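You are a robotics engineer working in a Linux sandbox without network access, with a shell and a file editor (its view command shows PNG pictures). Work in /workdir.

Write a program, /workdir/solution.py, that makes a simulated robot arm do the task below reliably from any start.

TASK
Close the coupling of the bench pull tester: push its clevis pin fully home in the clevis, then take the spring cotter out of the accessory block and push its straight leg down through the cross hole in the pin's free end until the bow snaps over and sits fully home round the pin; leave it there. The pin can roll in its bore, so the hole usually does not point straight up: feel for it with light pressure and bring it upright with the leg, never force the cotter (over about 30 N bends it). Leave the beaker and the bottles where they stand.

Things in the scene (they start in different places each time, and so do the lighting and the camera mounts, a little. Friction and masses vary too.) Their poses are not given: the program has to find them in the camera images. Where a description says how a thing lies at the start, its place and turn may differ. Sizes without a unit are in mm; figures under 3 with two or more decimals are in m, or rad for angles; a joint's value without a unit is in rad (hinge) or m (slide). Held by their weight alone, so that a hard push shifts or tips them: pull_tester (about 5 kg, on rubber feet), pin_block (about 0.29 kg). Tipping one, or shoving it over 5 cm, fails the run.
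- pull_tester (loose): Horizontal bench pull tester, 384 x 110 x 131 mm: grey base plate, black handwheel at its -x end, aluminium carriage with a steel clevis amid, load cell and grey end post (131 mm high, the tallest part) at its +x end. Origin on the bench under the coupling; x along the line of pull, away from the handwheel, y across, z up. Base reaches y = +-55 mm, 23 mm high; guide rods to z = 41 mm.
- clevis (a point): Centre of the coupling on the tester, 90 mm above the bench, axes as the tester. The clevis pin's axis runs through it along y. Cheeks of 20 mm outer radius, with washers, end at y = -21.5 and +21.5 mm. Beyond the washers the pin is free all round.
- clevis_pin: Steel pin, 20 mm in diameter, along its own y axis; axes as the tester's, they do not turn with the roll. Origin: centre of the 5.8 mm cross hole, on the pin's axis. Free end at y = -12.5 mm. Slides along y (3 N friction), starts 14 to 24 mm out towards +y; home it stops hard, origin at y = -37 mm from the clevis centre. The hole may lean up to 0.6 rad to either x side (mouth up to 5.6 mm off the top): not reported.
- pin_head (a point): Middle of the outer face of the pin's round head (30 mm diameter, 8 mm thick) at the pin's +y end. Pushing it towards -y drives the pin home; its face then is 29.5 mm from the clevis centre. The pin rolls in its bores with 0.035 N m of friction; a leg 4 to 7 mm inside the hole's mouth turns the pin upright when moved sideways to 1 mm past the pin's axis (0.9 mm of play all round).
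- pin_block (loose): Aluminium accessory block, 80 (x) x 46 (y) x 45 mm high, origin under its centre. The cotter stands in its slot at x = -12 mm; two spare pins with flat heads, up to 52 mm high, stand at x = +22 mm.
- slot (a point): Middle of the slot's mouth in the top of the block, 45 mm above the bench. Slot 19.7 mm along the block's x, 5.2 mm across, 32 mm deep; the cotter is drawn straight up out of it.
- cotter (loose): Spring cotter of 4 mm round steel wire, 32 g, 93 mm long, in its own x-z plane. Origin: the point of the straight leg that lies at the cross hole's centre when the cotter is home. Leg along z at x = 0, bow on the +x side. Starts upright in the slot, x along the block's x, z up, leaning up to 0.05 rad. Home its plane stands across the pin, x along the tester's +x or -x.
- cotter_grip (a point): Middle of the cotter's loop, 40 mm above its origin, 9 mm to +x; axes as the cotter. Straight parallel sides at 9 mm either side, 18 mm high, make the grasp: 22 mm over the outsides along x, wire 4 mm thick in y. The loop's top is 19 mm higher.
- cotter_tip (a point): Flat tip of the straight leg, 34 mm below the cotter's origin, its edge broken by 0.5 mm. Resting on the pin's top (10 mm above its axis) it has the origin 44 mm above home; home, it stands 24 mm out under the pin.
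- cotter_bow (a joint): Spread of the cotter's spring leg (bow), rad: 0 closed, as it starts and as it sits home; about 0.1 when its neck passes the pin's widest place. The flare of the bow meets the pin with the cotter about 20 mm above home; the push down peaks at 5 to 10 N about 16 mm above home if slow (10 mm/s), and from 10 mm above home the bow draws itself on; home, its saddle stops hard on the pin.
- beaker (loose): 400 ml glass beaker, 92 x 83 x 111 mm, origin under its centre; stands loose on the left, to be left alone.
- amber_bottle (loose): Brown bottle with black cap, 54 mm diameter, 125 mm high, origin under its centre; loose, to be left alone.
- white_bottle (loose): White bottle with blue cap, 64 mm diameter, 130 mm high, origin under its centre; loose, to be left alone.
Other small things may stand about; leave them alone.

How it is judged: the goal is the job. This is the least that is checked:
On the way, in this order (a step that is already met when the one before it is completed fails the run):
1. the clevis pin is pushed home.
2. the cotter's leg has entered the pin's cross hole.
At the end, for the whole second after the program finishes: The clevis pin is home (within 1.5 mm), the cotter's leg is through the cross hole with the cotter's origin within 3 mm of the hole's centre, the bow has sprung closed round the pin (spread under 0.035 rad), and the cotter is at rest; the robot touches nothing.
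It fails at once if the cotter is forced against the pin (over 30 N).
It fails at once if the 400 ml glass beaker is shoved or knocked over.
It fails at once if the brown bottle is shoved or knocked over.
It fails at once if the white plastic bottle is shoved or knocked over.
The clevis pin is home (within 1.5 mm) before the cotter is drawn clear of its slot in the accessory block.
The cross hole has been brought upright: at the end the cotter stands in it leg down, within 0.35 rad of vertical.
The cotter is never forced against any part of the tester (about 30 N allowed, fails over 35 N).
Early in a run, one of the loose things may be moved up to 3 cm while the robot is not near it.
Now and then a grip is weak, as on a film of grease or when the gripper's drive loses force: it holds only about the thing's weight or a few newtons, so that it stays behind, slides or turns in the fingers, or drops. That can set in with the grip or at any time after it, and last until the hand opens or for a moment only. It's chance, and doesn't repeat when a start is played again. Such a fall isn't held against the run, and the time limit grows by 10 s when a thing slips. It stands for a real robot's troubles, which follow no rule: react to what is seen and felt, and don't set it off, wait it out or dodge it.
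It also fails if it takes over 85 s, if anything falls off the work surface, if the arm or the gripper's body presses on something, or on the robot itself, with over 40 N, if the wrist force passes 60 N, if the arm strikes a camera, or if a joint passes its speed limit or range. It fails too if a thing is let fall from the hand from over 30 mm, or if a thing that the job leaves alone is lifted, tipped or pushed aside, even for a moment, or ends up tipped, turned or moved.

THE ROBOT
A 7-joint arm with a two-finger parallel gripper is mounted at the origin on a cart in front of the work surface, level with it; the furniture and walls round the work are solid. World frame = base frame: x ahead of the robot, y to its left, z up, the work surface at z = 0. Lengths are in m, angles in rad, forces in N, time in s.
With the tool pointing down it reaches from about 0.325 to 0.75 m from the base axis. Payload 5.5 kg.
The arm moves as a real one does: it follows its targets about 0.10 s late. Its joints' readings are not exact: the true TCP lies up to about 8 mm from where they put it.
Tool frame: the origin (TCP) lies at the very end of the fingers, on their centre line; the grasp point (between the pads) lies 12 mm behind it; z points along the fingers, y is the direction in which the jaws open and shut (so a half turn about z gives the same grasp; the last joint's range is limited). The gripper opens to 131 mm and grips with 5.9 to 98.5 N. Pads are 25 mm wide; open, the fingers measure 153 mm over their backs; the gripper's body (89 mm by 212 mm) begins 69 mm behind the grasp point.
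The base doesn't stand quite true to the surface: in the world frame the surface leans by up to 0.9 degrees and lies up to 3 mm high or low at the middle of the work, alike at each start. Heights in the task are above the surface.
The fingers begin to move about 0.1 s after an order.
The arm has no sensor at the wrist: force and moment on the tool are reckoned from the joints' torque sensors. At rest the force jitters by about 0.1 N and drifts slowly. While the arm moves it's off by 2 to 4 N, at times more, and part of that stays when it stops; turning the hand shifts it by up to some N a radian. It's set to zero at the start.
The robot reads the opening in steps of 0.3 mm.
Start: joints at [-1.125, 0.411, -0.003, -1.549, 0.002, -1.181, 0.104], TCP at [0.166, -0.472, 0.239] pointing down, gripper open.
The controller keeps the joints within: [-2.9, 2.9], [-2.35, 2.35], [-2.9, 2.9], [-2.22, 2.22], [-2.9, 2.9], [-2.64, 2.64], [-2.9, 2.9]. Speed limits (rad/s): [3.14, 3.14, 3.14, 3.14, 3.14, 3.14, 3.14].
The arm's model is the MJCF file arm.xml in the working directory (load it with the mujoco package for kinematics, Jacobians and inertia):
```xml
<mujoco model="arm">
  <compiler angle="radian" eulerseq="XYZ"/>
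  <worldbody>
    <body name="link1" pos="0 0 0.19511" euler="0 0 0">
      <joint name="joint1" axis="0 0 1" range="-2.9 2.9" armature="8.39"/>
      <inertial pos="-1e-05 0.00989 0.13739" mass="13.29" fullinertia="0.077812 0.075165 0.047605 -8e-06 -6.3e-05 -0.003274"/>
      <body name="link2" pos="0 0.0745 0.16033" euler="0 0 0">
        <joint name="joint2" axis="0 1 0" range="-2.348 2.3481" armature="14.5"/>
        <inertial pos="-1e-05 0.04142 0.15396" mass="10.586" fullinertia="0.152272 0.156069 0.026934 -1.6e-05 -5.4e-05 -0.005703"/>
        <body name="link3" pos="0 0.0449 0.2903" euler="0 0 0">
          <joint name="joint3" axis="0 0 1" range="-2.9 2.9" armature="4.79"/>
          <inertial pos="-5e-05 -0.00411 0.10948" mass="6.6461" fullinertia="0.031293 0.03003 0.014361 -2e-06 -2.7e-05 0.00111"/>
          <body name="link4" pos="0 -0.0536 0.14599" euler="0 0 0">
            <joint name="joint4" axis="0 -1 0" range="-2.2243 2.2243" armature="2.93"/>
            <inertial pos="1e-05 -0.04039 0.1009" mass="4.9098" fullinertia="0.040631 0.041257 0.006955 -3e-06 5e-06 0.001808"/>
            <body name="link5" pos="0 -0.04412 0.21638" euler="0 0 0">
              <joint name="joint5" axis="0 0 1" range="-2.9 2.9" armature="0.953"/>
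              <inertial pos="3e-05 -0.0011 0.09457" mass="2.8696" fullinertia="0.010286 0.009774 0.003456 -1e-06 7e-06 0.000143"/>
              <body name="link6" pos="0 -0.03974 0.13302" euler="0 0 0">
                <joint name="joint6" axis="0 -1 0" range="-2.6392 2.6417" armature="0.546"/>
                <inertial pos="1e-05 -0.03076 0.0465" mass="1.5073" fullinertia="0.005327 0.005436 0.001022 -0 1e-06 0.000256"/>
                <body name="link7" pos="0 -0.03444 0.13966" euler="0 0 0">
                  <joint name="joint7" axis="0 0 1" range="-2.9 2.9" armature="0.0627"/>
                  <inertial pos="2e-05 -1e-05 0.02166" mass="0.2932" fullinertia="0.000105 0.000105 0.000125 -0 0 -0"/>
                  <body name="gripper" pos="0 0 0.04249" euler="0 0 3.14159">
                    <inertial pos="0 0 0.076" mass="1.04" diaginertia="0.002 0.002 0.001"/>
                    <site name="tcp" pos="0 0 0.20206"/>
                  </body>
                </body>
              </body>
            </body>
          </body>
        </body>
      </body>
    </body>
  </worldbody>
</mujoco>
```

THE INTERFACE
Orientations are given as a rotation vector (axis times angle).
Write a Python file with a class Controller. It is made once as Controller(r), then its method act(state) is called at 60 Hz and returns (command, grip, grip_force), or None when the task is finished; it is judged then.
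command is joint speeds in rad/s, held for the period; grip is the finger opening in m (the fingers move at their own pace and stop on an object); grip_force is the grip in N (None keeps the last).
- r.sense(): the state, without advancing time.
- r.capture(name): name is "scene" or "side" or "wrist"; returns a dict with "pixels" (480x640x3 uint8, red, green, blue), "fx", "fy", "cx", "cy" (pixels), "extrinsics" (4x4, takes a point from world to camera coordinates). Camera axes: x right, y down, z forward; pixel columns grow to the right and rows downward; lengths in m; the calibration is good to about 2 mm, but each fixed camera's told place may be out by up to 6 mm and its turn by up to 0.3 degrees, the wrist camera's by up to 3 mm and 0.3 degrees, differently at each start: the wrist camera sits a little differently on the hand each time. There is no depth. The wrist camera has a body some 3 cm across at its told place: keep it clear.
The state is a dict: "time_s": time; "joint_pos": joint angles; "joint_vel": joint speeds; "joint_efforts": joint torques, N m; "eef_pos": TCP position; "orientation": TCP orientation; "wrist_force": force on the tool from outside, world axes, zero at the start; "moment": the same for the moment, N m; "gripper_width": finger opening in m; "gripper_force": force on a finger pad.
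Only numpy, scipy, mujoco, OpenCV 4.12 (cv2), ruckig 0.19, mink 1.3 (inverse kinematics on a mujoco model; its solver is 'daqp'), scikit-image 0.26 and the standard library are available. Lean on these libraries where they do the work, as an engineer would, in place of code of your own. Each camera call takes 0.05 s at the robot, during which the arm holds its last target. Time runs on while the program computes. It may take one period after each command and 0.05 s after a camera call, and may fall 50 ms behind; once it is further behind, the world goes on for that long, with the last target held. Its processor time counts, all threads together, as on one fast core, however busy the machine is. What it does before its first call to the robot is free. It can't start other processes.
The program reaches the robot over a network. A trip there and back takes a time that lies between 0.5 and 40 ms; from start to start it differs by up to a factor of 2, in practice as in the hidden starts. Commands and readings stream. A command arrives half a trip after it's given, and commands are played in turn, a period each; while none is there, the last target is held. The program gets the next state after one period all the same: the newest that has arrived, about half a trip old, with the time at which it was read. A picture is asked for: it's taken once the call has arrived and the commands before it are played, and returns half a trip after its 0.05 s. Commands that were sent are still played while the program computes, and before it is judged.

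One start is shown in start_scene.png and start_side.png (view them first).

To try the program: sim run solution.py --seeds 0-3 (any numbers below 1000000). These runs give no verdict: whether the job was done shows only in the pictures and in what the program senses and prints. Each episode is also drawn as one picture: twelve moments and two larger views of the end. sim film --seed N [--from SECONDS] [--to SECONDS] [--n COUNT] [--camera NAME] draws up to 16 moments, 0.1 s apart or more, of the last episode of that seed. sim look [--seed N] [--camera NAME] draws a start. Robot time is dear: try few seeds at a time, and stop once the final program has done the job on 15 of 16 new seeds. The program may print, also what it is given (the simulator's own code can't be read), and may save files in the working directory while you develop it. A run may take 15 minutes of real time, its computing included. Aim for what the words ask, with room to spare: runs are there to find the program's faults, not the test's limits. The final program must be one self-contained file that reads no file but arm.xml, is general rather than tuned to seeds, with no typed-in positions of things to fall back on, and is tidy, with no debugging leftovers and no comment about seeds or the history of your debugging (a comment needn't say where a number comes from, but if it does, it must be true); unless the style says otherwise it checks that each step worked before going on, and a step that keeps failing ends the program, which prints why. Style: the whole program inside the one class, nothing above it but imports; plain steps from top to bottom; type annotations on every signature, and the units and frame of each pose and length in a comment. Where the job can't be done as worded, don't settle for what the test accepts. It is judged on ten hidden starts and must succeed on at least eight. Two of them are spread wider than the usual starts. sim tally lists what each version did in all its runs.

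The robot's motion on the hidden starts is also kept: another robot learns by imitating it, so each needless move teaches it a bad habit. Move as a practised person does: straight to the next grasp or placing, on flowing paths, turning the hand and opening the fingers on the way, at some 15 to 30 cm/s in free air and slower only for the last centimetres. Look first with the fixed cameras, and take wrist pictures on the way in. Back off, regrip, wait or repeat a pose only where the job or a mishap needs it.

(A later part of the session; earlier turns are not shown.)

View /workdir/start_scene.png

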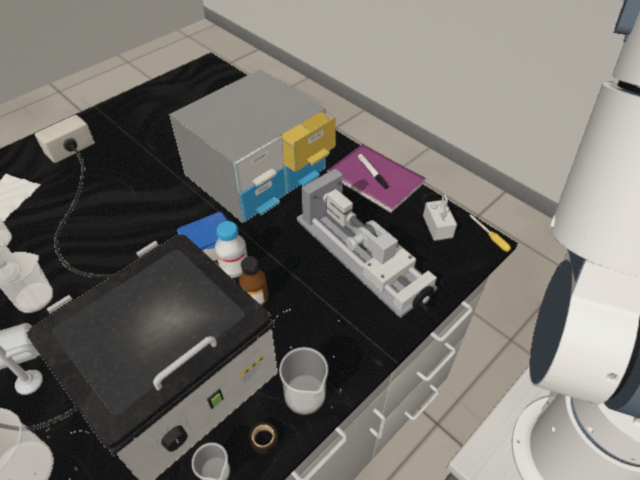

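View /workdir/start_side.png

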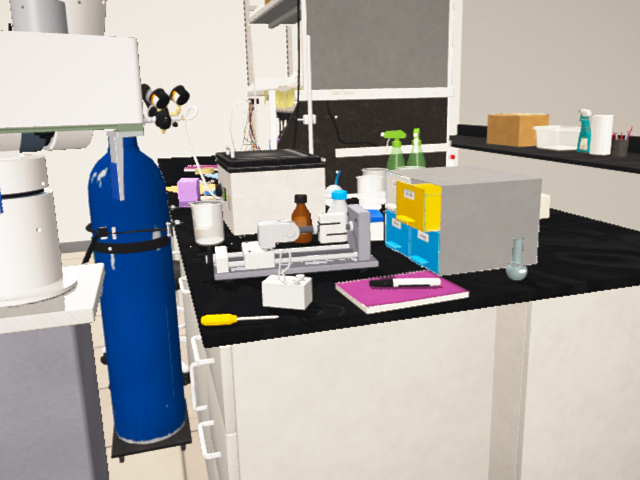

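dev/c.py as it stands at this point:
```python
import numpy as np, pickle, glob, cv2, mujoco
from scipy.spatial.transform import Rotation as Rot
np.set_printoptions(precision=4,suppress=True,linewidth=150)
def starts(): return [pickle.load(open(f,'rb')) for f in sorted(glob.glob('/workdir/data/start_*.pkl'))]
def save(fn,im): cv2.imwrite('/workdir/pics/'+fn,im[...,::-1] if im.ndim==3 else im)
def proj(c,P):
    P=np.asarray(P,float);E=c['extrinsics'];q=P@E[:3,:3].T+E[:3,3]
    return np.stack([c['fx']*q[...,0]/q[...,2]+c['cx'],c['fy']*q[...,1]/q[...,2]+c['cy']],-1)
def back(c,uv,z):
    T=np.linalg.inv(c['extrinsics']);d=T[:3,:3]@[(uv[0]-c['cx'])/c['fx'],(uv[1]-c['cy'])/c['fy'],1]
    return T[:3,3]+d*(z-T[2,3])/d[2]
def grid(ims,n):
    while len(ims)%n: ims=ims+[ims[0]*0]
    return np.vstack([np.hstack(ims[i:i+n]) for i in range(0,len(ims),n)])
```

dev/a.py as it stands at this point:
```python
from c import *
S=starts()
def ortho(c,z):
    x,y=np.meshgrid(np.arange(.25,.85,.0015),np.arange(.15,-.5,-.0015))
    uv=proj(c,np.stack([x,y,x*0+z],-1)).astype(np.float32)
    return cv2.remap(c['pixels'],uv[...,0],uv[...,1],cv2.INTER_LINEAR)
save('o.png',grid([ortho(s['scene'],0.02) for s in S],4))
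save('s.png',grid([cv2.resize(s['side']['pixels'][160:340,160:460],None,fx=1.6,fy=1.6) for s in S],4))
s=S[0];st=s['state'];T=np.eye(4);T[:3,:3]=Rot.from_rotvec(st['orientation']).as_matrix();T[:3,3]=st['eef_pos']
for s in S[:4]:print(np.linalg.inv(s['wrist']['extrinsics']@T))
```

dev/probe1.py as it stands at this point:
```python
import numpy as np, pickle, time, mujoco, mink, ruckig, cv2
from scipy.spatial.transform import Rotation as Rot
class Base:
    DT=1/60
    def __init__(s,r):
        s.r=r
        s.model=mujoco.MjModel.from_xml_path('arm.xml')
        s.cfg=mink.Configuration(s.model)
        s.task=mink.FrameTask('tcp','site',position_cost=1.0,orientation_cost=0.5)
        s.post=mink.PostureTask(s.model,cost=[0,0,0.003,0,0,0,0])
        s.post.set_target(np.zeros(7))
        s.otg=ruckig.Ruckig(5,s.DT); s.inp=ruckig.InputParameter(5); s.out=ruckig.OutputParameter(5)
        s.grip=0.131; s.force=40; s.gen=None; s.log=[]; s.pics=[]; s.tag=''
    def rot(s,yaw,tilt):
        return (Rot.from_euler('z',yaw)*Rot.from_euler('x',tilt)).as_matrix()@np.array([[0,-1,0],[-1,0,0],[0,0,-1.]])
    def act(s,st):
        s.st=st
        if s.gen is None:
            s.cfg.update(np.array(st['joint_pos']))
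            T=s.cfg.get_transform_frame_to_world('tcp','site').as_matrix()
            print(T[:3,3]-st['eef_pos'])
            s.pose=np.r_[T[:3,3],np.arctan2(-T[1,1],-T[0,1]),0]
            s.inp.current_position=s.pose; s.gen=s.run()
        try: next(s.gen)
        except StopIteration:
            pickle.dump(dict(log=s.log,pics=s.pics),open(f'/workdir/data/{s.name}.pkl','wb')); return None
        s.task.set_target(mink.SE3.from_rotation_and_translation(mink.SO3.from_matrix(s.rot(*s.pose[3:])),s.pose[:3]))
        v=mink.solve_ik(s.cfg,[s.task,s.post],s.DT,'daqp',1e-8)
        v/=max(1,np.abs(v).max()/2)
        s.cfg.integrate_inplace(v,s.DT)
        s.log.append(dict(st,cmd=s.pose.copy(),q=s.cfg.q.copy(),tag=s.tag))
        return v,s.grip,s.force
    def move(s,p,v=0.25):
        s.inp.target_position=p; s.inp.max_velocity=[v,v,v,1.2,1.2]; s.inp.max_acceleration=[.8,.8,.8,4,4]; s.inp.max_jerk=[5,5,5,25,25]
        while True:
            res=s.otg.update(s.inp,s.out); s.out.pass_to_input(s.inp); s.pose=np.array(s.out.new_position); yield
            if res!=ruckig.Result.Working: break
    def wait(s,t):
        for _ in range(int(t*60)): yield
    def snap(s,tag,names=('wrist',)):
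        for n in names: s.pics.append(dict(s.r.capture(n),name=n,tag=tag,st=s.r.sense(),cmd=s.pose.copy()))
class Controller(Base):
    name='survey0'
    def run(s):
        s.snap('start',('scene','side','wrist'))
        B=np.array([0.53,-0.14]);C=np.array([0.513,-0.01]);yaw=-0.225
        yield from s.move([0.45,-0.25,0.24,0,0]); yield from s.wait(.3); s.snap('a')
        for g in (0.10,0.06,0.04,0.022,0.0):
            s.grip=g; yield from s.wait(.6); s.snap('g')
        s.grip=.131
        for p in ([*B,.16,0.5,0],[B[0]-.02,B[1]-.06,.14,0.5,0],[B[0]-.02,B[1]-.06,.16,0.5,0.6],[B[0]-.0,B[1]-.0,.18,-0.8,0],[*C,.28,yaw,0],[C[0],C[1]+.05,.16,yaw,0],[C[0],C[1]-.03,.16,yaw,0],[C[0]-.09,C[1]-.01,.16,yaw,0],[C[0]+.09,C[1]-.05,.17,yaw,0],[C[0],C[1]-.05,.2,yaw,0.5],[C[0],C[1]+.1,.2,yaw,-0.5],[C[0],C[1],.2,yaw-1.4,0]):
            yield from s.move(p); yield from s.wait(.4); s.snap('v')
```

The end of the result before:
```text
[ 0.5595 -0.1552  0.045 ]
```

```bash
cd /workdir; sed -i 's/B=np.array(\[0.53,-0.14\])/B=np.array([0.55,-0.155])/' dev/probe1.py; sim run dev/probe1.py --seeds 0; cd dev; python -c "
from c import *
d=pickle.load(open('../data/survey0.pkl','rb'))
P=d['pics']
save('a.png',grid([p['pixels'] for p in P[3:12]],3));save('b.png',grid([p['pixels'] for p in P[12:]],3))
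for p in P[3:]: print(p['st']['eef_pos']-p['cmd'][:3],p['st']['wrist_force'],p['st']['gripper_width'])
"
```

View /workdir/pics/a.png

View /workdir/pics/b.png

```text
seed 0: ran (25.17 s)
  peaks (forces smoothed over 0.04 s; joint_speed as a share of its limit): {'wrist_N': 2.33, 'joint_speed': 0.6}
  printed:
    [-1.11022302e-16 -5.55111512e-17 -2.77555756e-17]
seed 0 drawn, picture: /workdir/pics/film_17_0.png
1 run
[ 0.0026 -0.0029  0.0059] [ 1.8842  0.7434 -2.7856] 0.13104
[ 0.0032 -0.003   0.006 ] [ 1.3245 -0.3483 -1.5362] 0.099936
[ 0.0034 -0.0027  0.006 ] [ 1.5596 -0.7959 -1.0758] 0.059904
[ 0.0034 -0.0027  0.006 ] [ 1.3707 -0.6176 -1.1438] 0.040032
[ 0.0034 -0.0027  0.006 ] [ 1.3401 -0.6366 -1.2701] 0.021888
[ 0.0034 -0.0027  0.006 ] [ 1.2199 -0.7223 -1.1256] 0.000576
[ 0.0047 -0.0005  0.0049] [-3.3536  1.112  -0.8642] 0.13104
[ 0.0045 -0.0036  0.0068] [-0.9773  0.9388 -0.3686] 0.13104
[ 0.0028 -0.002   0.004 ] [-2.4292 -0.5636  2.0978] 0.13104
[ 0.0042 -0.0028  0.007 ] [ 3.5933 -4.4959 -0.932 ] 0.13104
[ 0.0034 -0.001   0.0055] [ 3.7801 -1.9581 -0.1512] 0.13104
[ 0.0055 -0.0009  0.0062] [ 1.9909 -2.0018  0.2849] 0.13104
[ 0.0052 -0.0011  0.0058] [ 2.959  -1.8979 -1.2662] 0.13104
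[ 0.0054 -0.0012  0.0048] [ 2.8941 -2.0353 -0.8653] 0.13104
[ 0.0049 -0.0003  0.0071] [ 2.5032 -1.7345  0.0639] 0.13104
[ 0.0042 -0.0027  0.0051] [ 2.135  -0.9936  2.7519] 0.13104
[0.0038 0.0016 0.0055] [ 3.2047 -0.7525 -3.579 ] 0.13104
[ 0.0044 -0.0004  0.0052] [  3.059  -11.0446  -0.0401] 0.13104
```

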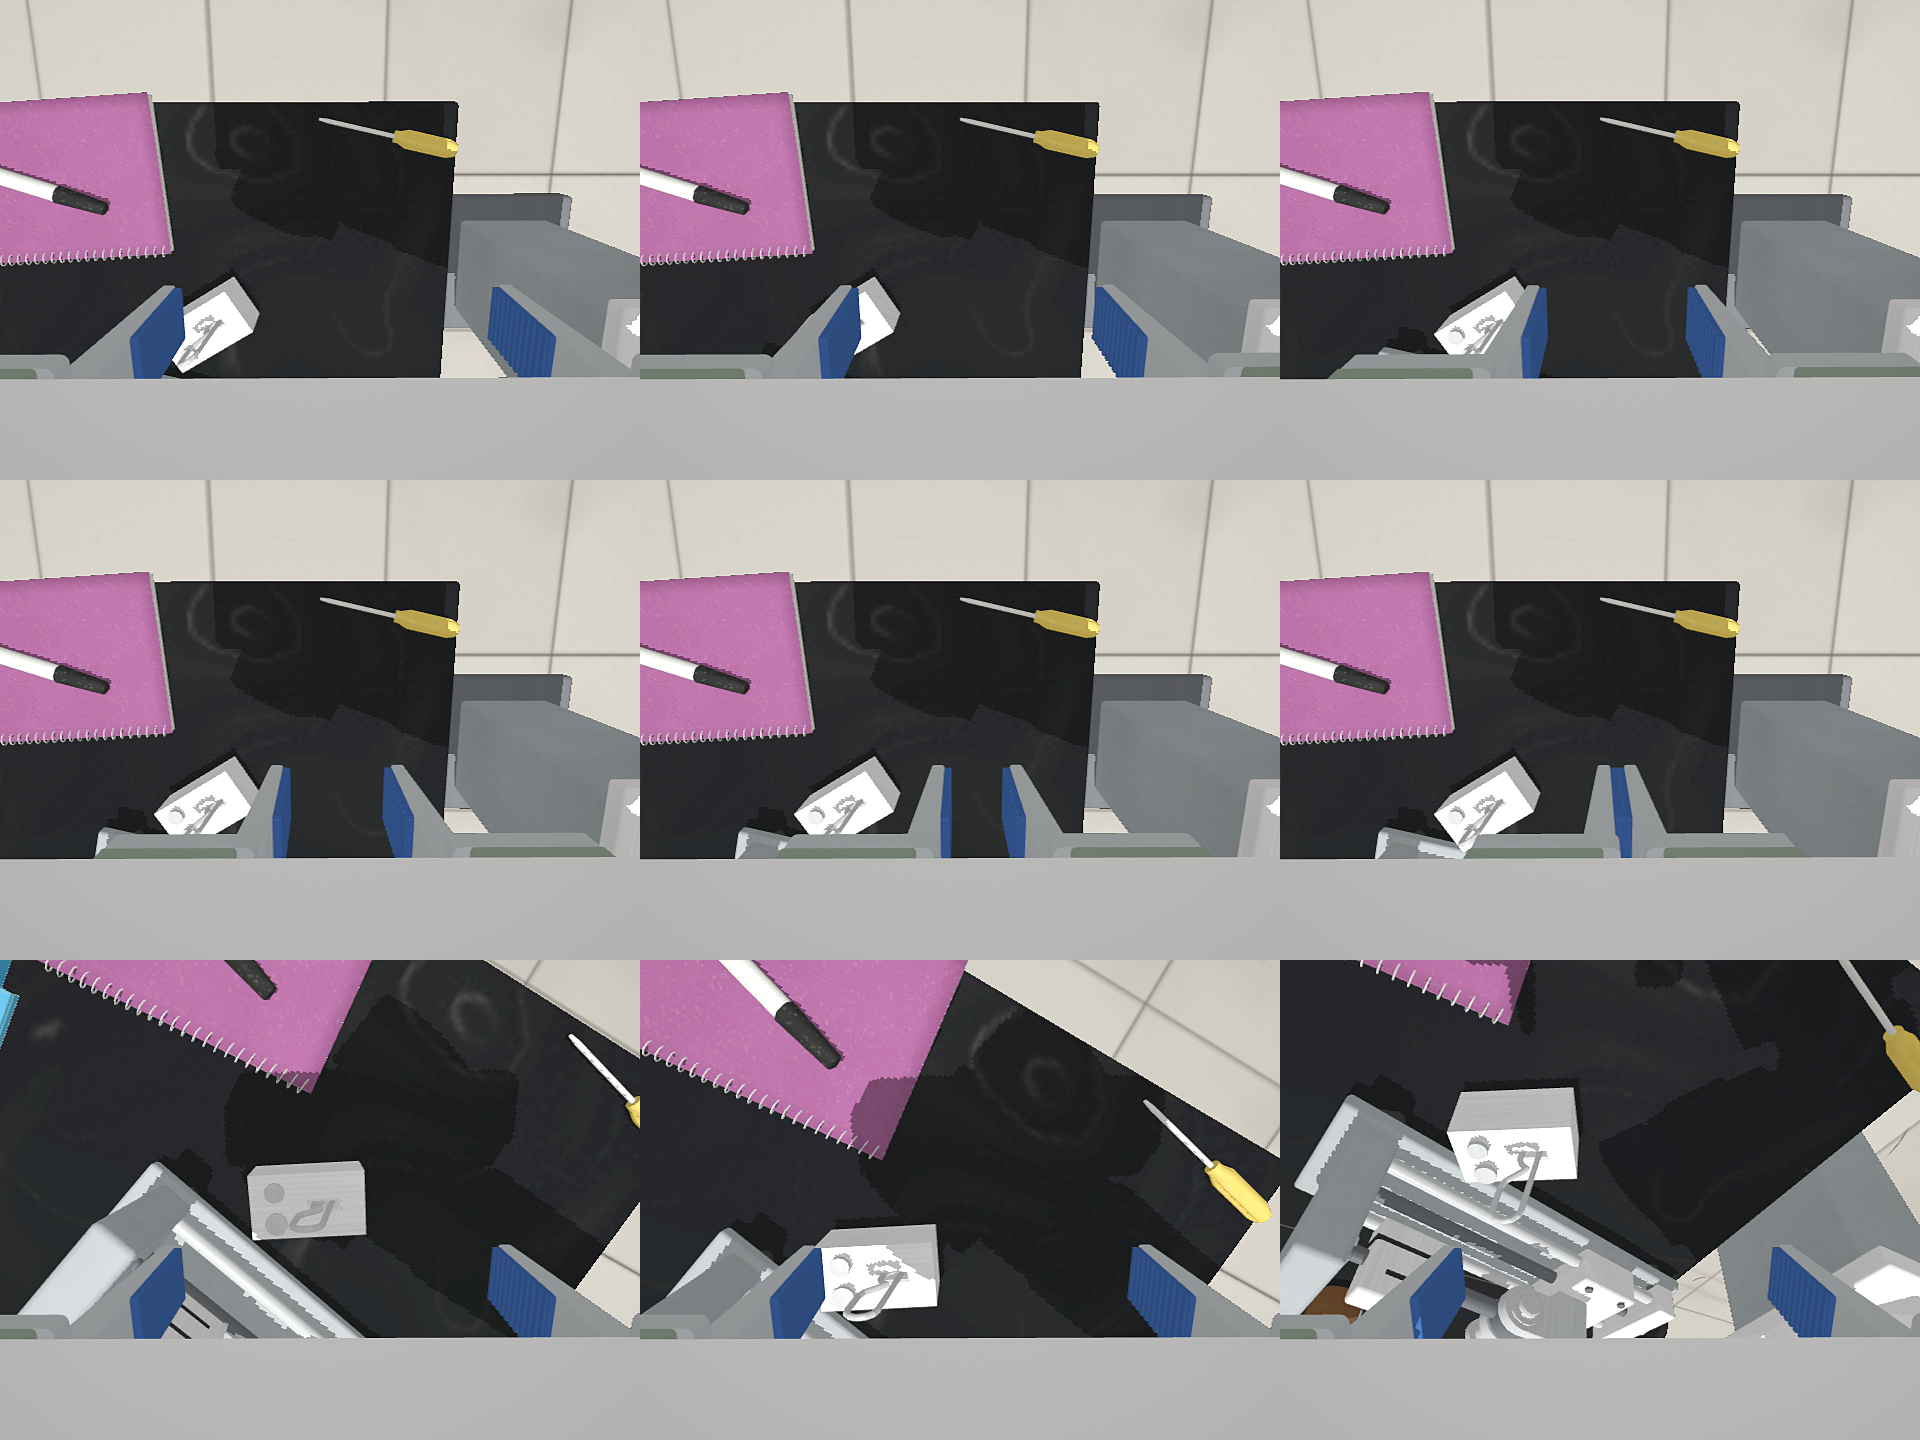

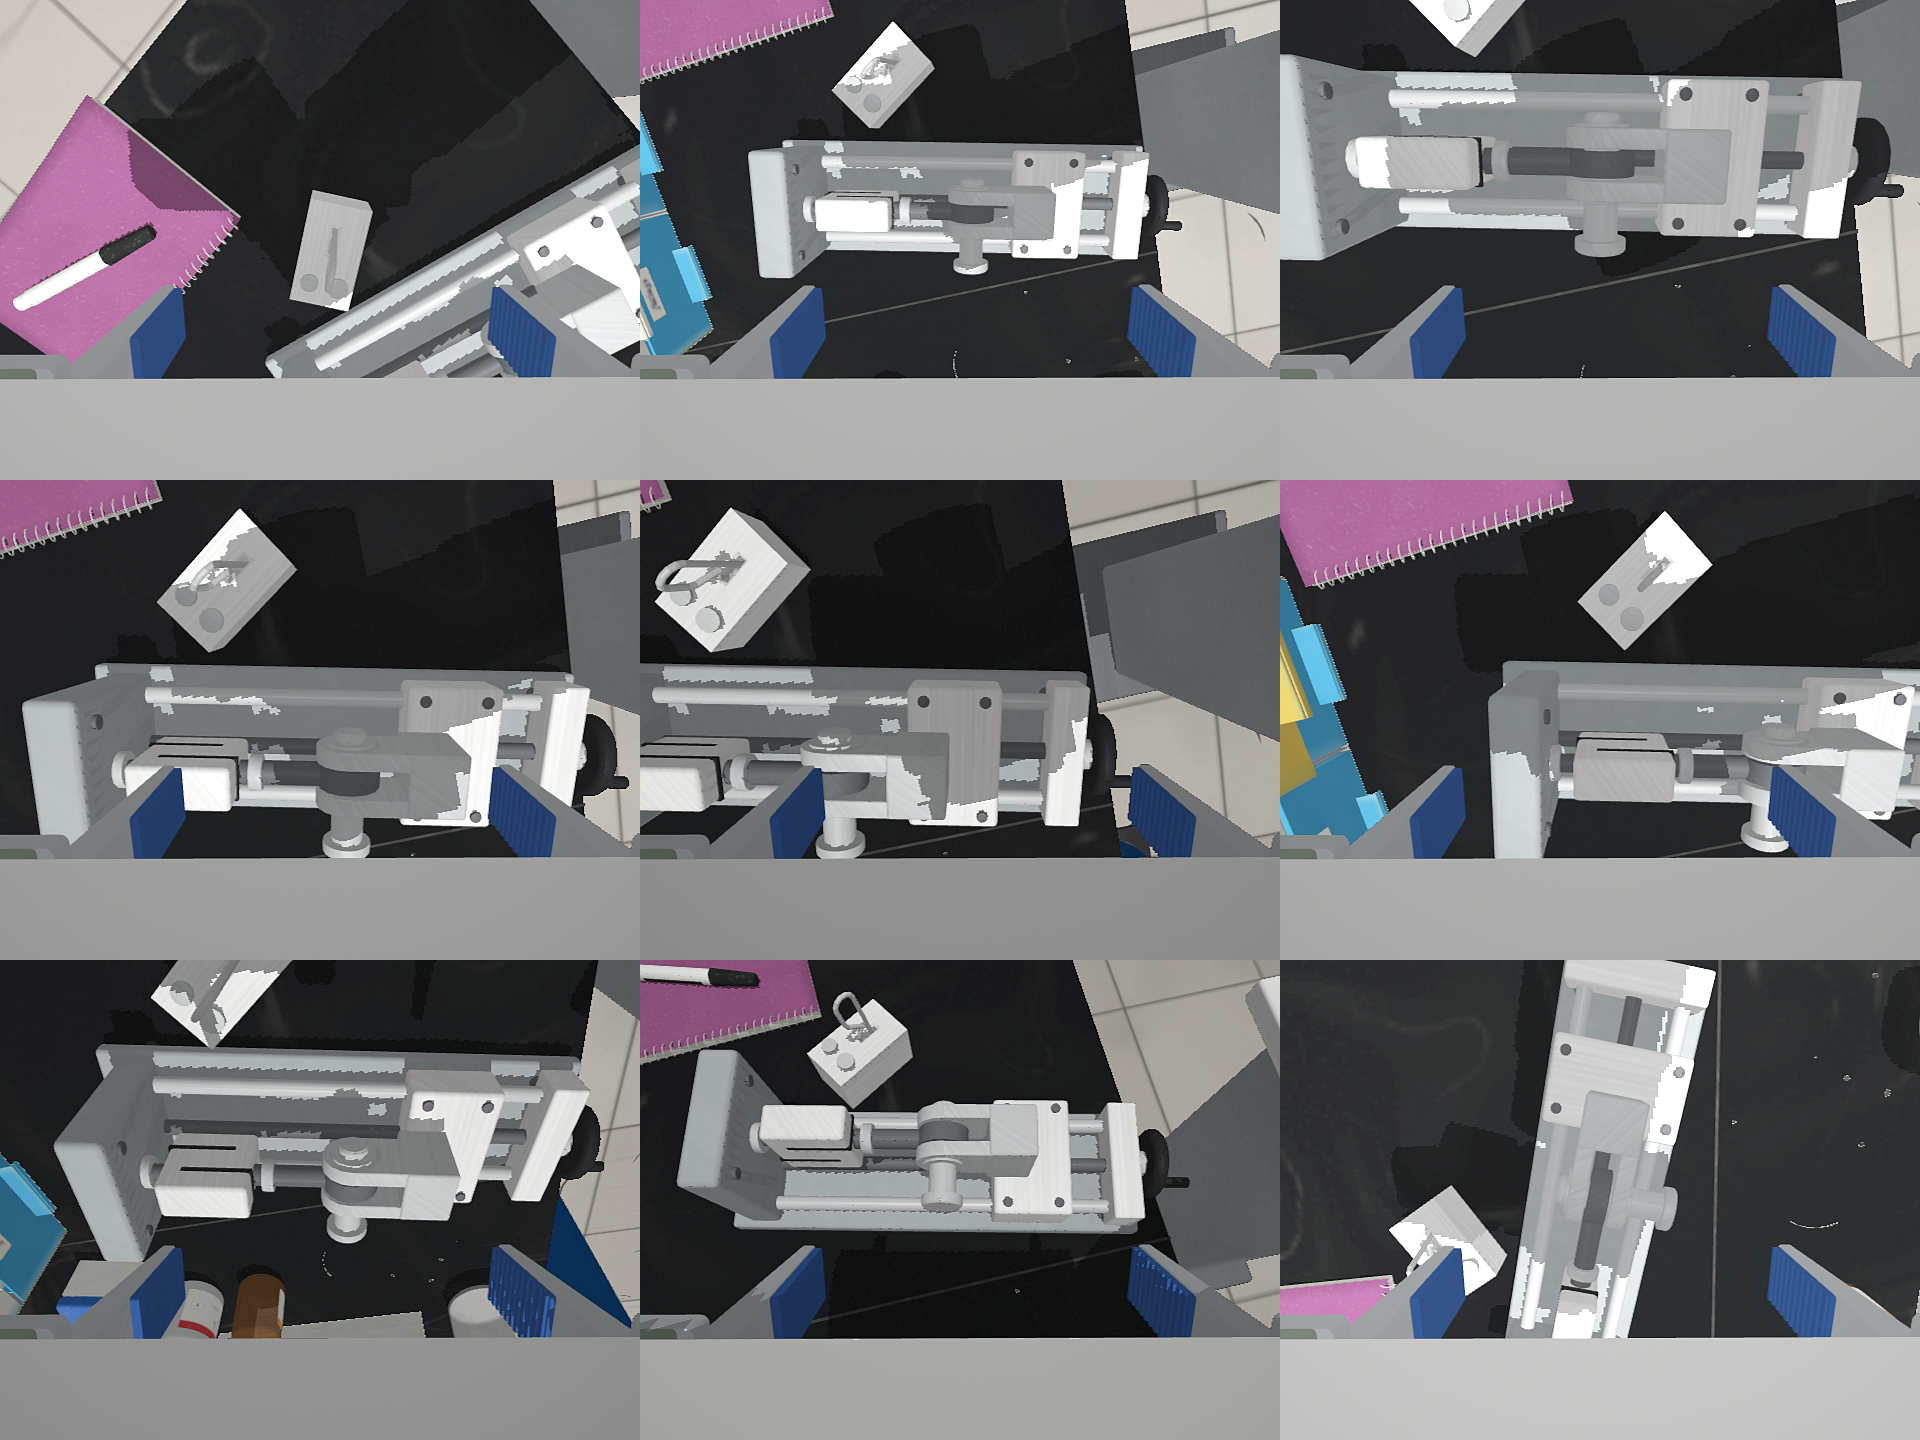

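```bash
cd /workdir/dev; python -c "
import matplotlib; print(matplotlib.__version__)"; python -c "
from c import *
d=pickle.load(open('../data/survey0.pkl','rb'))
L=d['log']
for l in L[:200:5]+L[200::40]: print('%.3f'%l['time_s'],(l['joint_pos']-l['q'])*1000,(l['eef_pos']-l['cmd'][:3])*1000,l['wrist_force'].round(1))
"
```

```text
0.000 [  0.0256  11.9897  -2.0183  18.4955   2.7619 -20.2505  -2.8741] [-0.0039 -0.0039 -0.0039] [0. 0. 0.]
0.250 [ -2.5049  11.7042  -1.9288  16.5172   2.6603 -13.7137  -9.3269] [-0.5249 -1.8213 -0.5263] [-0.1 -2.2 -0.8]
0.333 [-13.7      8.6447  -2.3156  13.9009   2.5644  -5.1901 -30.4781] [-4.9547 -5.8081  0.1878] [-1.8 -2.1 -0.2]
0.417 [-34.6913  12.6136  -2.8842  25.5705   0.1395  -6.9782 -54.7277] [-13.2775 -14.4079   2.2315] [-1.7 -1.8 -0.6]
0.500 [-55.5235  16.3382  -2.7131  32.6077  -0.0041  -8.4509 -76.0849] [-20.687  -20.9567   2.7404] [-0.9 -2.  -0.4]
0.583 [-70.9419  13.5336  -2.8082  28.0839   0.0459  -7.269  -91.5427] [-27.0288 -23.4297   2.6987] [-3.1 -0.1 -1.1]
0.667 [-76.7605   7.1774  -2.5569  20.1266   0.1702  -4.8183 -98.9351] [-29.1993 -23.781    3.1846] [-1.4 -0.7 -1.2]
0.750 [ -77.1751    2.1122   -2.3655   13.7339    0.225    -2.6049 -101.1889] [-28.9102 -23.7321   3.5251] [-0.5  0.4 -0.3]
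0.833 [ -76.4403   -2.0395   -2.3592    7.8128    0.2364   -0.6488 -101.632 ] [-28.4117 -23.574    3.5812] [-1.3  0.3  1.6]
0.917 [ -75.6495   -6.0182   -2.3678    1.8551    0.2502    1.5252 -101.3338] [-28.0622 -23.5187   3.545 ] [ 0.4 -0.8 -0.7]
1.000 [ -74.6586  -10.6551   -2.2915   -6.3274    0.253     5.0662 -100.515 ] [-28.1727 -23.0767   3.1138] [-0.8 -0.2 -0.9]
1.083 [-73.3481 -18.1596  -2.3482 -16.3874   0.3085   9.2885 -99.2974] [-28.7077 -22.4276   3.4612] [-0.6 -0.  -1.3]
1.167 [-71.517  -25.6284  -2.4575 -21.7345   0.2025  11.3647 -97.706 ] [-28.0635 -22.8935   5.3817] [-0.2  0.2  0.4]
1.250 [-69.5984 -29.6367  -2.3481 -27.6677   0.2442  13.418  -95.7953] [-27.9217 -22.8309   5.5147] [ 0.5 -1.6  0.9]
1.333 [-67.3516 -33.0035  -2.2948 -33.4533   0.2732  15.5154 -93.5632] [-27.7976 -22.752    5.4562] [ 0.2 -0.5 -0.3]
1.417 [-63.4283 -33.6127  -2.2394 -35.0805   0.2588  16.2912 -89.7277] [-26.139  -22.6586   5.4346] [ 0.1 -0.1 -0.7]
1.500 [-54.4986 -28.8123  -1.9898 -28.7103   0.2965  14.5743 -81.3059] [-20.8995 -21.1828   5.2682] [ 1.2  1.5 -0.3]
1.583 [-38.4634 -22.001   -1.6286 -19.4912   0.3926  11.6829 -66.5886] [-13.3407 -16.1191   4.9118] [ 3.5  0.4 -0.6]
1.667 [-18.8599 -16.1029  -1.4209 -10.9503   0.4697   8.6368 -44.6984] [-5.6508 -8.6595  4.7289] [ 0.9  2.3 -1.2]
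1.750 [ -4.5881 -11.945   -1.4921  -4.2542   0.4679   5.9902 -18.1764] [-0.2507 -3.1051  4.8161] [ 2.7  1.2 -2.2]
1.833 [ -0.3386 -10.4039  -1.8616   0.0292   0.366    3.0673  -4.7552] [ 1.4885 -1.7245  5.4661] [ 2.2 -0.3 -0.3]
1.917 [-0.8481 -9.5857 -2.288   2.5937 -0.0115  1.7744 -1.2424] [ 1.8214 -2.5389  5.9485] [ 2.1 -0.7 -1.1]
2.000 [-0.452  -8.7915 -2.0002  4.0256 -0.5598  1.2129 -0.3967] [ 2.3439 -2.5947  6.0306] [ 2.5  0.8 -1.6]
2.083 [-0.7515 -8.0474 -2.1882  4.95   -0.8431  0.7689 -0.1629] [ 2.3673 -2.9887  5.986 ] [ 1.7  0.1 -1.8]
2.225 [-0.696  -7.3157 -2.1546  5.9439 -0.9542  0.4123 -0.0912] [ 2.642  -3.1005  5.943 ] [ 1.   0.6 -2.3]
2.308 [-0.5629 -7.1168 -2.0499  6.2711 -0.9033  0.2794 -0.0474] [ 2.803  -3.0167  5.9374] [ 0.9  1.1 -1.9]
2.392 [-0.6695 -7.0003 -2.1316  6.4904 -0.9469  0.197  -0.0283] [ 2.8036 -3.1396  5.9589] [ 0.6  0.6 -2.5]
2.475 [-0.5753 -6.9249 -2.0768  6.6368 -0.9179  0.1406 -0.0195] [ 2.8904 -3.082   5.9624] [ 0.8  0.6 -2.3]
2.558 [-0.648  -6.8908 -2.1192  6.7167 -1.4109  0.0893 -0.0217] [ 2.8145 -3.3063  6.0088] [ 1.2  0.3 -1.8]
2.642 [-0.6574 -6.8966 -1.5673  6.7837 -1.6352  0.0569 -0.025 ] [ 2.9977 -3.1688  6.0095] [ 2.2  0.  -1.3]
2.725 [-0.5833 -6.891  -1.0989  6.8052 -1.5946  0.0568 -0.0302] [ 3.1933 -2.9332  5.9769] [ 1.3 -0.2 -1.7]
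2.867 [-0.5708 -6.8825 -1.0954  6.8475 -1.6026  0.0487 -0.031 ] [ 3.2127 -2.9356  5.9868] [ 1.2 -0.5 -1.4]
2.950 [-0.6675 -6.8761 -1.1849  6.8613 -1.6414  0.0673 -0.0263] [ 3.1649 -3.0347  5.9974] [ 1.7 -0.3 -1.2]
3.033 [-0.5856 -6.8826 -1.1209  6.8612 -1.6187  0.0539 -0.0305] [ 3.2064 -2.9619  5.9945] [ 1.9 -0.1 -1.6]
3.117 [-0.5551 -6.8796 -1.1894  6.8719 -1.6457  0.0509 -0.0294] [ 3.1908 -2.9868  6.0033] [ 2.1 -0.3 -1.7]
3.200 [-0.0801 -6.8749 -1.0979  6.8909 -1.6075  0.0601 -0.0219] [ 3.3587 -2.726   5.9979] [ 2.  -0.8 -1.5]
3.283 [-0.002  -6.8708 -1.1662  6.8838 -1.6422  0.0531 -0.0254] [ 3.3445 -2.7278  6.0009] [ 2.  -0.9 -1.1]
3.367 [ 0.065  -6.8945 -1.1308  6.8665 -1.6216  0.0552 -0.019 ] [ 3.3712 -2.6737  6.0033] [ 1.8 -1.  -1.1]
3.508 [ 0.0682 -6.8745 -1.128   6.8712 -1.6217  0.0487 -0.0322] [ 3.3708 -2.6703  5.9943] [ 1.5 -0.7 -1.1]
3.592 [ 0.0519 -6.8706 -1.1484  6.8705 -1.626   0.059  -0.0379] [ 3.3621 -2.6887  5.9939] [ 1.4 -0.6 -1.1]
3.675 [ 0.0443 -6.883  -1.1339  6.8854 -1.6178  0.0458 -0.0344] [ 3.3696 -2.685   6.0036] [ 1.4 -0.6 -1.2]
4.408 [ 0.0616 -6.8828 -1.1413  6.8778 -1.6313  0.0548 -0.0252] [ 3.3694 -2.6846  6.0024] [ 1.4 -0.5 -1.3]
5.142 [ 0.0676 -6.8821 -1.1361  6.8825 -1.6291  0.0441 -0.0133] [ 3.3714 -2.6782  6.0031] [ 1.3 -0.7 -1.3]
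5.867 [-54.0902 -50.3178  -1.5662 -10.3047  -1.7833 -25.79    64.3787] [-20.1078 -25.173   23.5982] [ 0.4 -0.9  1. ]
6.533 [ 1.6778 -4.4546  0.7142  6.5463 -1.5286 -0.7166  0.4968] [4.4697 0.041  4.6165] [-2.3  0.5 -0.7]
7.258 [ 31.5611 -22.2681  -0.706    5.4621  -1.8205  -5.4334  30.9407] [11.0589 14.7822 14.6301] [-1.1  1.2  1.1]
7.925 [-1.4298 -7.4619 -1.7433  7.2767 -1.7341 -0.0127 -0.1163] [ 4.4544 -3.8691  6.7936] [-0.6  0.7 -1.2]
8.650 [  38.9912 -127.6467   -1.3798 -209.9844  -63.8912  199.4537    2.5829] [ 3.5077 -1.6314  2.0455] [-1.9  0.1  3. ]
9.317 [ 2.0459 -3.2105 -0.9577  4.9499 -1.987   1.1986 -0.9139] [ 2.3969 -1.1481  2.3966] [-1.4  0.7  4.1]
10.042 [ -22.5507   69.0537   -1.7601  139.3425    8.324  -129.6823 -124.5321] [  2.4765 -11.6343   6.9505] [ 0.2 -0.   2.4]
10.708 [ -50.6546  -17.2013   -1.8925    6.5447   65.7681    4.1712 -175.9626] [ 3.3599 -8.4605  9.4822] [ 2.8 -4.3  2. ]
11.375 [-2.3707 -8.6653 -1.6922  6.5124 -0.0574  0.0823 -0.052 ] [ 4.0989 -3.1367  7.2125] [ 3.1 -4.7 -0.4]
12.108 [-51.5705  25.9413  -2.0631   9.5943  -1.0864  29.6557  45.5837] [ 10.0304 -28.9422 -10.2572] [ 4.4 -1.6  1.4]
12.775 [ 0.3669 -5.9795 -2.386   6.6192 -1.1118  0.111   0.2816] [ 3.3807 -1.1408  5.5564] [ 3.5 -0.1 -0.6]
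13.508 [-16.5423 -41.9174  -2.2584  53.7374  -1.7433 -72.446  -16.9948] [ 6.2187 -9.5393 38.8857] [ 2.3 -1.1  0.6]
14.175 [-0.1767 -8.9661 -1.9208  7.9349 -1.7973 -0.5236 -0.3517] [ 6.0341 -0.6461  7.2611] [ 1.8 -0.7  0.5]
14.900 [42.6205 -4.8302 -2.0091  5.5219 -1.8335  0.411  41.7915] [ 4.5819 20.6255  4.4025] [ 2.  -1.3 -0.6]
15.567 [-0.0184 -7.0664 -1.2401  6.118  -1.8173  0.899   0.0516] [ 5.1167 -1.1455  5.6801] [ 1.9 -2.6 -1.2]
16.292 [-11.4874  30.8347  -1.6317  63.8949  -1.836  -23.3871 -11.8231] [22.8338 -5.0517  4.3541] [ 1.5 -1.9 -0.6]
17.017 [-0.3947 -6.2522 -1.6973  6.9058 -1.9012  0.2233  0.1009] [ 5.3515 -1.1158  4.7522] [ 2.8 -2.2 -0.7]
17.683 [ 12.5427 -67.3795  -0.5816 -97.4178  -1.3064  47.597   11.3946] [-23.2053   5.4324   6.2828] [ 2.2 -0.6 -0.3]
18.350 [ 1.5633 -8.0609 -0.0509  4.6258 -1.2116  1.2016  0.7306] [4.4364 0.4367 6.4838] [ 2.5 -3.  -1.2]
19.083 [  93.4016   37.4358    0.3327   62.8078 -133.0212   -0.123   139.5671] [24.9234  2.1384 -1.5463] [3.6 0.3 1.2]
19.750 [-2.5009 -4.9518 -1.0644  8.9903 -2.0561  0.5921  0.1294] [ 4.5282 -4.6232  4.6414] [ 1.9 -1.8  3.4]
20.483 [-142.9451   18.4994   -1.2869   33.9373  145.1786  -48.3636 -192.8721] [  3.1137 -21.2141   5.1983] [ 3.2 -3.   1.3]
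21.150 [-35.6494 -59.82     1.0962 -49.4695  32.4908  62.1917 -45.0202] [ 1.2241 -4.8613  5.4537] [ 2.5 -1.2 -1.8]
21.883 [ 5.5894 -4.121  -1.0239  8.2296 -5.4942 -3.052   0.1093] [3.9191 2.7367 5.269 ] [ 3.  -1.2 -2.7]
22.550 [ 42.6003  17.7553  -2.0519  19.0943 -45.3101 -22.9104 -80.2942] [3.0316 4.792  3.0802] [ 3.2 -5.8 -3.5]
23.217 [-35.4012 -27.7094  90.6926  30.7059 -85.7835 -38.7173   0.0792] [3.1386 3.8374 6.6658] [ 2.2 -9.3 -0.1]
Traceback (most recent call last):
  File "<string>", line 2, in <module>
    import matplotlib; print(matplotlib.__version__)
    ^^^^^^^^^^^^^^^^^
ModuleNotFoundError: No module named 'matplotlib'
```

```bash
cd /workdir/dev; cat > a.py <<'E'
from c import *
P=pickle.load(open('../data/survey0.pkl','rb'))['pics']
def z(i,x0,y0,w,h,f):
    im=cv2.resize(P[i]['pixels'][y0:y0+h,x0:x0+w],None,fx=f,fy=f,interpolation=cv2.INTER_CUBIC)
    return im
save('a.png',np.vstack([z(14,0,40,640,230,3),z(18,0,70,640,240,3)]))
E
python a.py
```

View /workdir/pics/a.png

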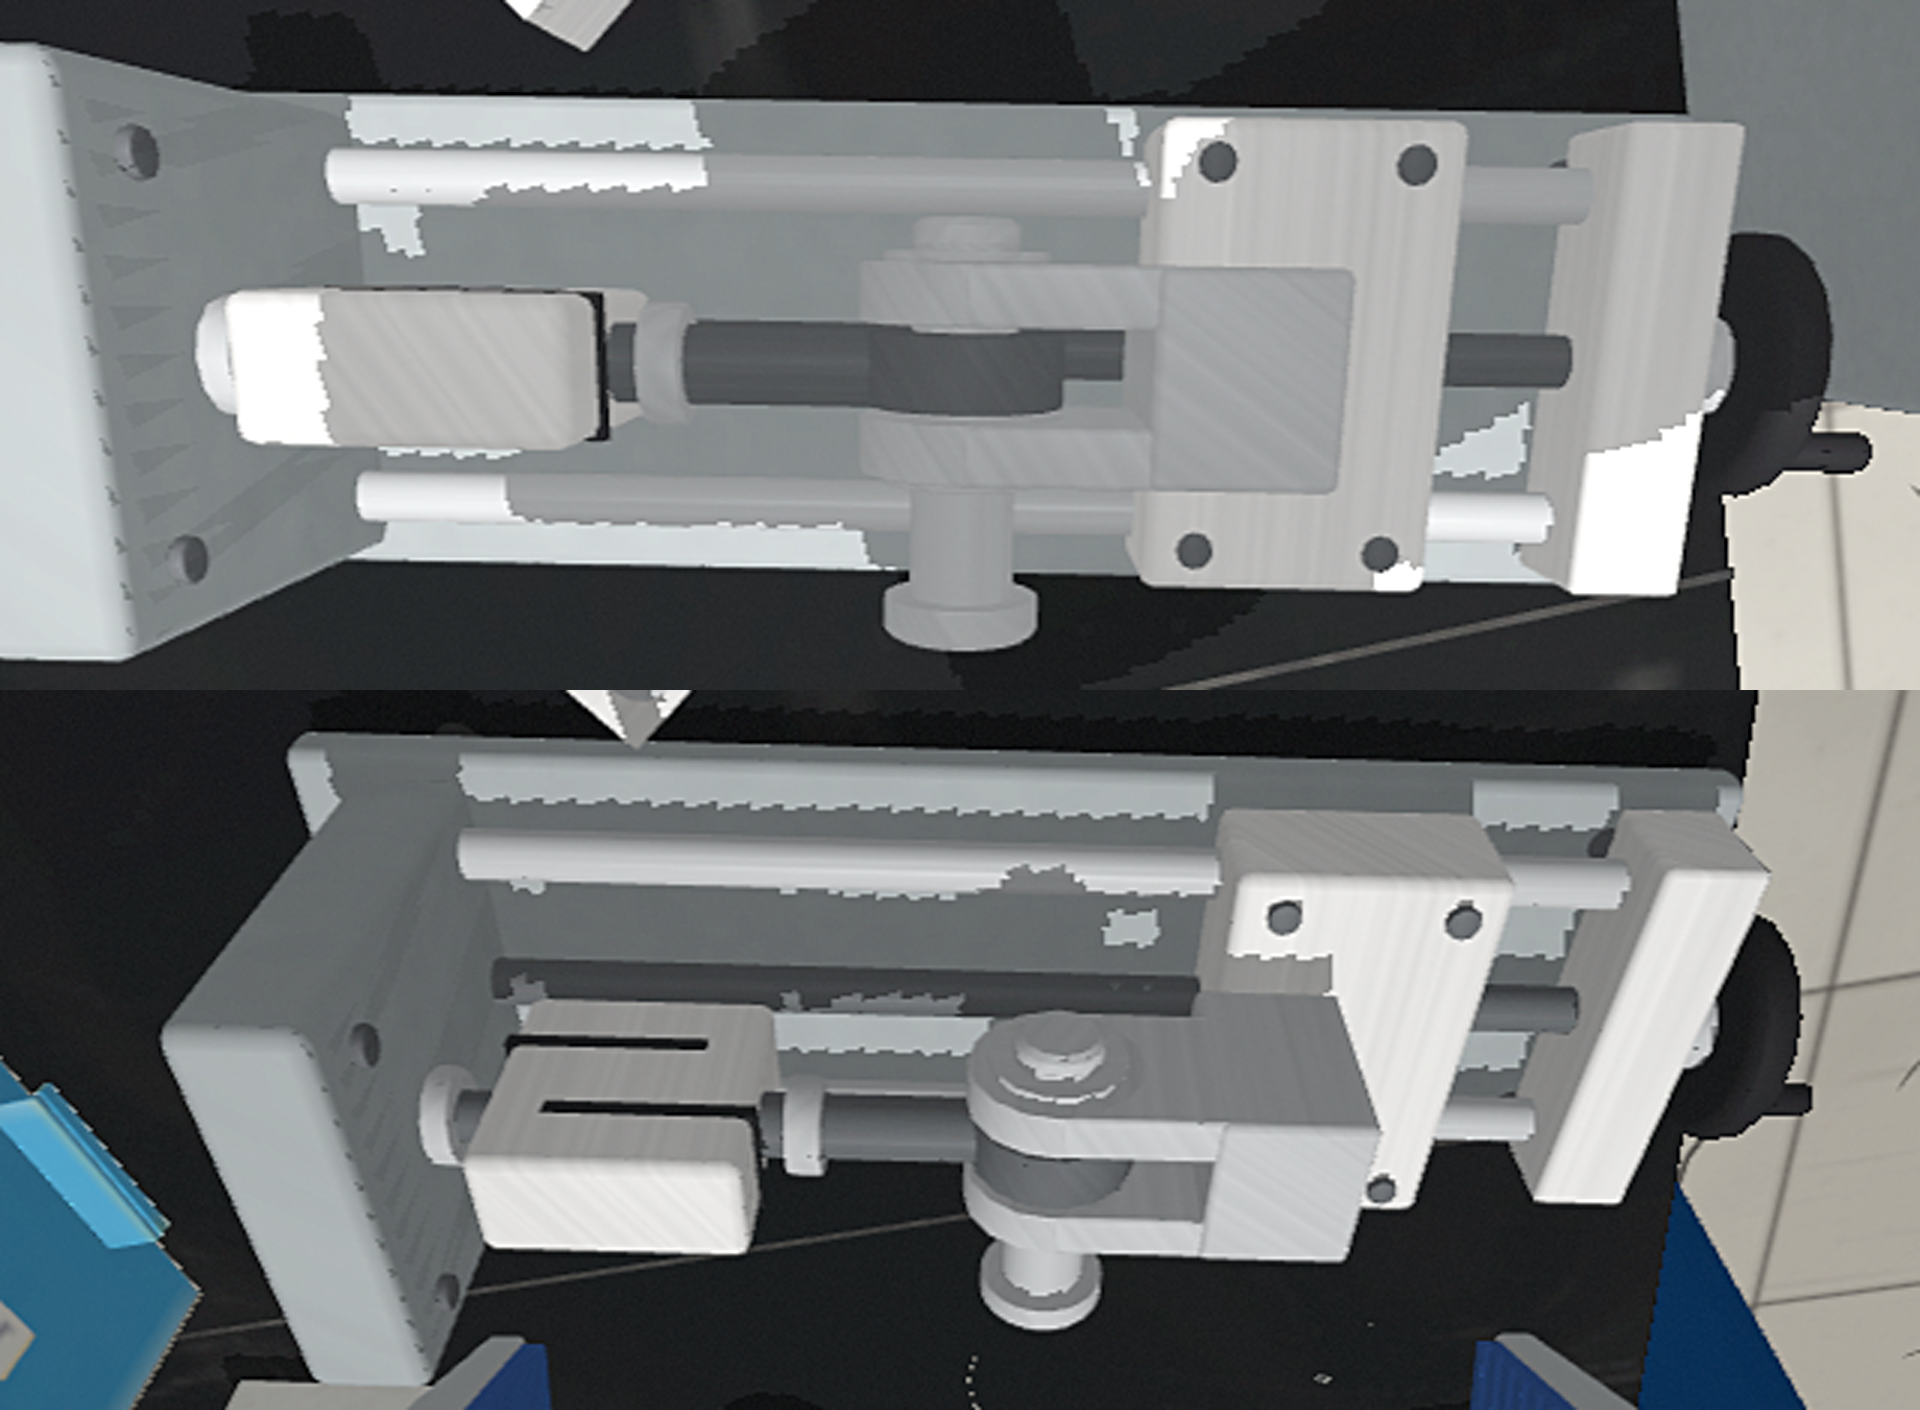

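```bash
cd /workdir/dev; cat >> c.py <<'E'
def tri(obs):
    A=np.zeros((3,3));b=np.zeros(3)
    for c,uv in obs:
        T=np.linalg.inv(c['extrinsics']);d=T[:3,:3]@[(uv[0]-c['cx'])/c['fx'],(uv[1]-c['cy'])/c['fy'],1];d/=np.linalg.norm(d)
        M=np.eye(3)-np.outer(d,d);A+=M;b+=M@T[:3,3]
    return np.linalg.solve(A,b)
E
cat > a.py <<'E'
from c import *
P=pickle.load(open('../data/survey0.pkl','rb'))['pics']
pts=dict(A=(1217,161,1284,918),B=(1418,164,1463,921),D=(1380,554,1381,1189),c1=(1354,271,1381,1131),c2=(1337,493,1348,1261),seam=(1163,268,1228,1123),end=(967,226,1059,1035),
l1=(226,292,466,1158),l2=(592,296,745,1162),l3=(592,447,750,1252),l4=(240,443,487,1247),p1=(50,45,305,1037),p2=(128,658,432,1380),e1=(1744,125,1768,872),e2=(1628,124,1668,868),e3=(1678,595,1622,1203),e4=(1572,594,1537,1200),k1=(1165,118,1238,874),k2=(1467,123,1513,879),k3=(1422,591,1415,1208),rod=(330,177,460,853),rod2=(1590,195,1627,885),nut=(686,362,825,1125))
W={k:tri([(P[14],(v[0]/3-.33,v[1]/3+39.67)),(P[18],(v[2]/3-.33,(v[3]-690)/3+69.67))]) for k,v in pts.items()}
d=(W['l1']+W['l4']-W['e1']-W['e3'])/2;yaw=np.arctan2(d[1],d[0]);R=Rot.from_euler('z',yaw).as_matrix()
o=(W['c1']+W['c2'])/2;o=o+R[:,0]*((W['end']-o)@R[:,0]);o[2]=W['end'][2]-.09
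print(o,yaw)
for k in W:print(k,((W[k]-o)@R*1000).round(1))
for uv in [(295,735),(1740,775)]: print((back(P[18],(uv[0]/3,(uv[1]-690)/3+70),o[2]+.012)-o)@R)
# block corners, view 15
c=[back(P[15],uv,o[2]+.045) for uv in [(240,29),(297,89),(208,164),(157,121)]];print(c,np.mean(c,0))
print([back(P[9],uv,o[2]+.045) for uv in [(247,214),(365,210),(367,274),(252,280)]])
E
python a.py
```

```text
[ 0.5136 -0.0142 -0.0011] -0.24341906547809558
A [-50.1 -39.4  62.9]
B [-90.3 -39.4  62.7]
D [-89.8  40.   64.5]
c1 [-66.  -18.9 112.5]
c2 [-66.8  18.9 113. ]
seam [-34.2 -18.8 110.9]
end [ -0.  -25.4  90. ]
l1 [123.1 -12.3 119.3]
l2 [ 63.8 -12.5 118.5]
l3 [ 64.8  12.6 119.6]
l4 [123.8  12.9 119.8]
p1 [141.3 -49.1 128.5]
p2 [142.9  49.3 127.7]
e1 [-158.4  -48.7   54.2]
e2 [-135.8  -48.6   53.4]
e3 [-158.6   49.3   57.4]
e4 [-135.9   49.8   56.4]
k1 [-39.5 -47.6  58.6]
k2 [-100.5  -47.7   58.3]
k3 [-100.9   48.4   62.3]
rod [143.4 -34.7  32.9]
rod2 [-136.8  -35.4   37.4]
nut [52.1  0.1 91.4]
[ 0.186  -0.0535  0.012 ]
[-0.1682 -0.0517  0.012 ]
[array([ 0.5444, -0.1815,  0.0439]), array([ 0.5183, -0.1393,  0.0439]), array([ 0.5873, -0.1066,  0.0439]), array([ 0.6119, -0.1406,  0.0439])] [ 0.5655 -0.142   0.0439]
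[array([ 0.6119, -0.1423,  0.0439]), array([ 0.5429, -0.1834,  0.0439]), array([ 0.5187, -0.1447,  0.0439]), array([ 0.5877, -0.1016,  0.0439])]
```

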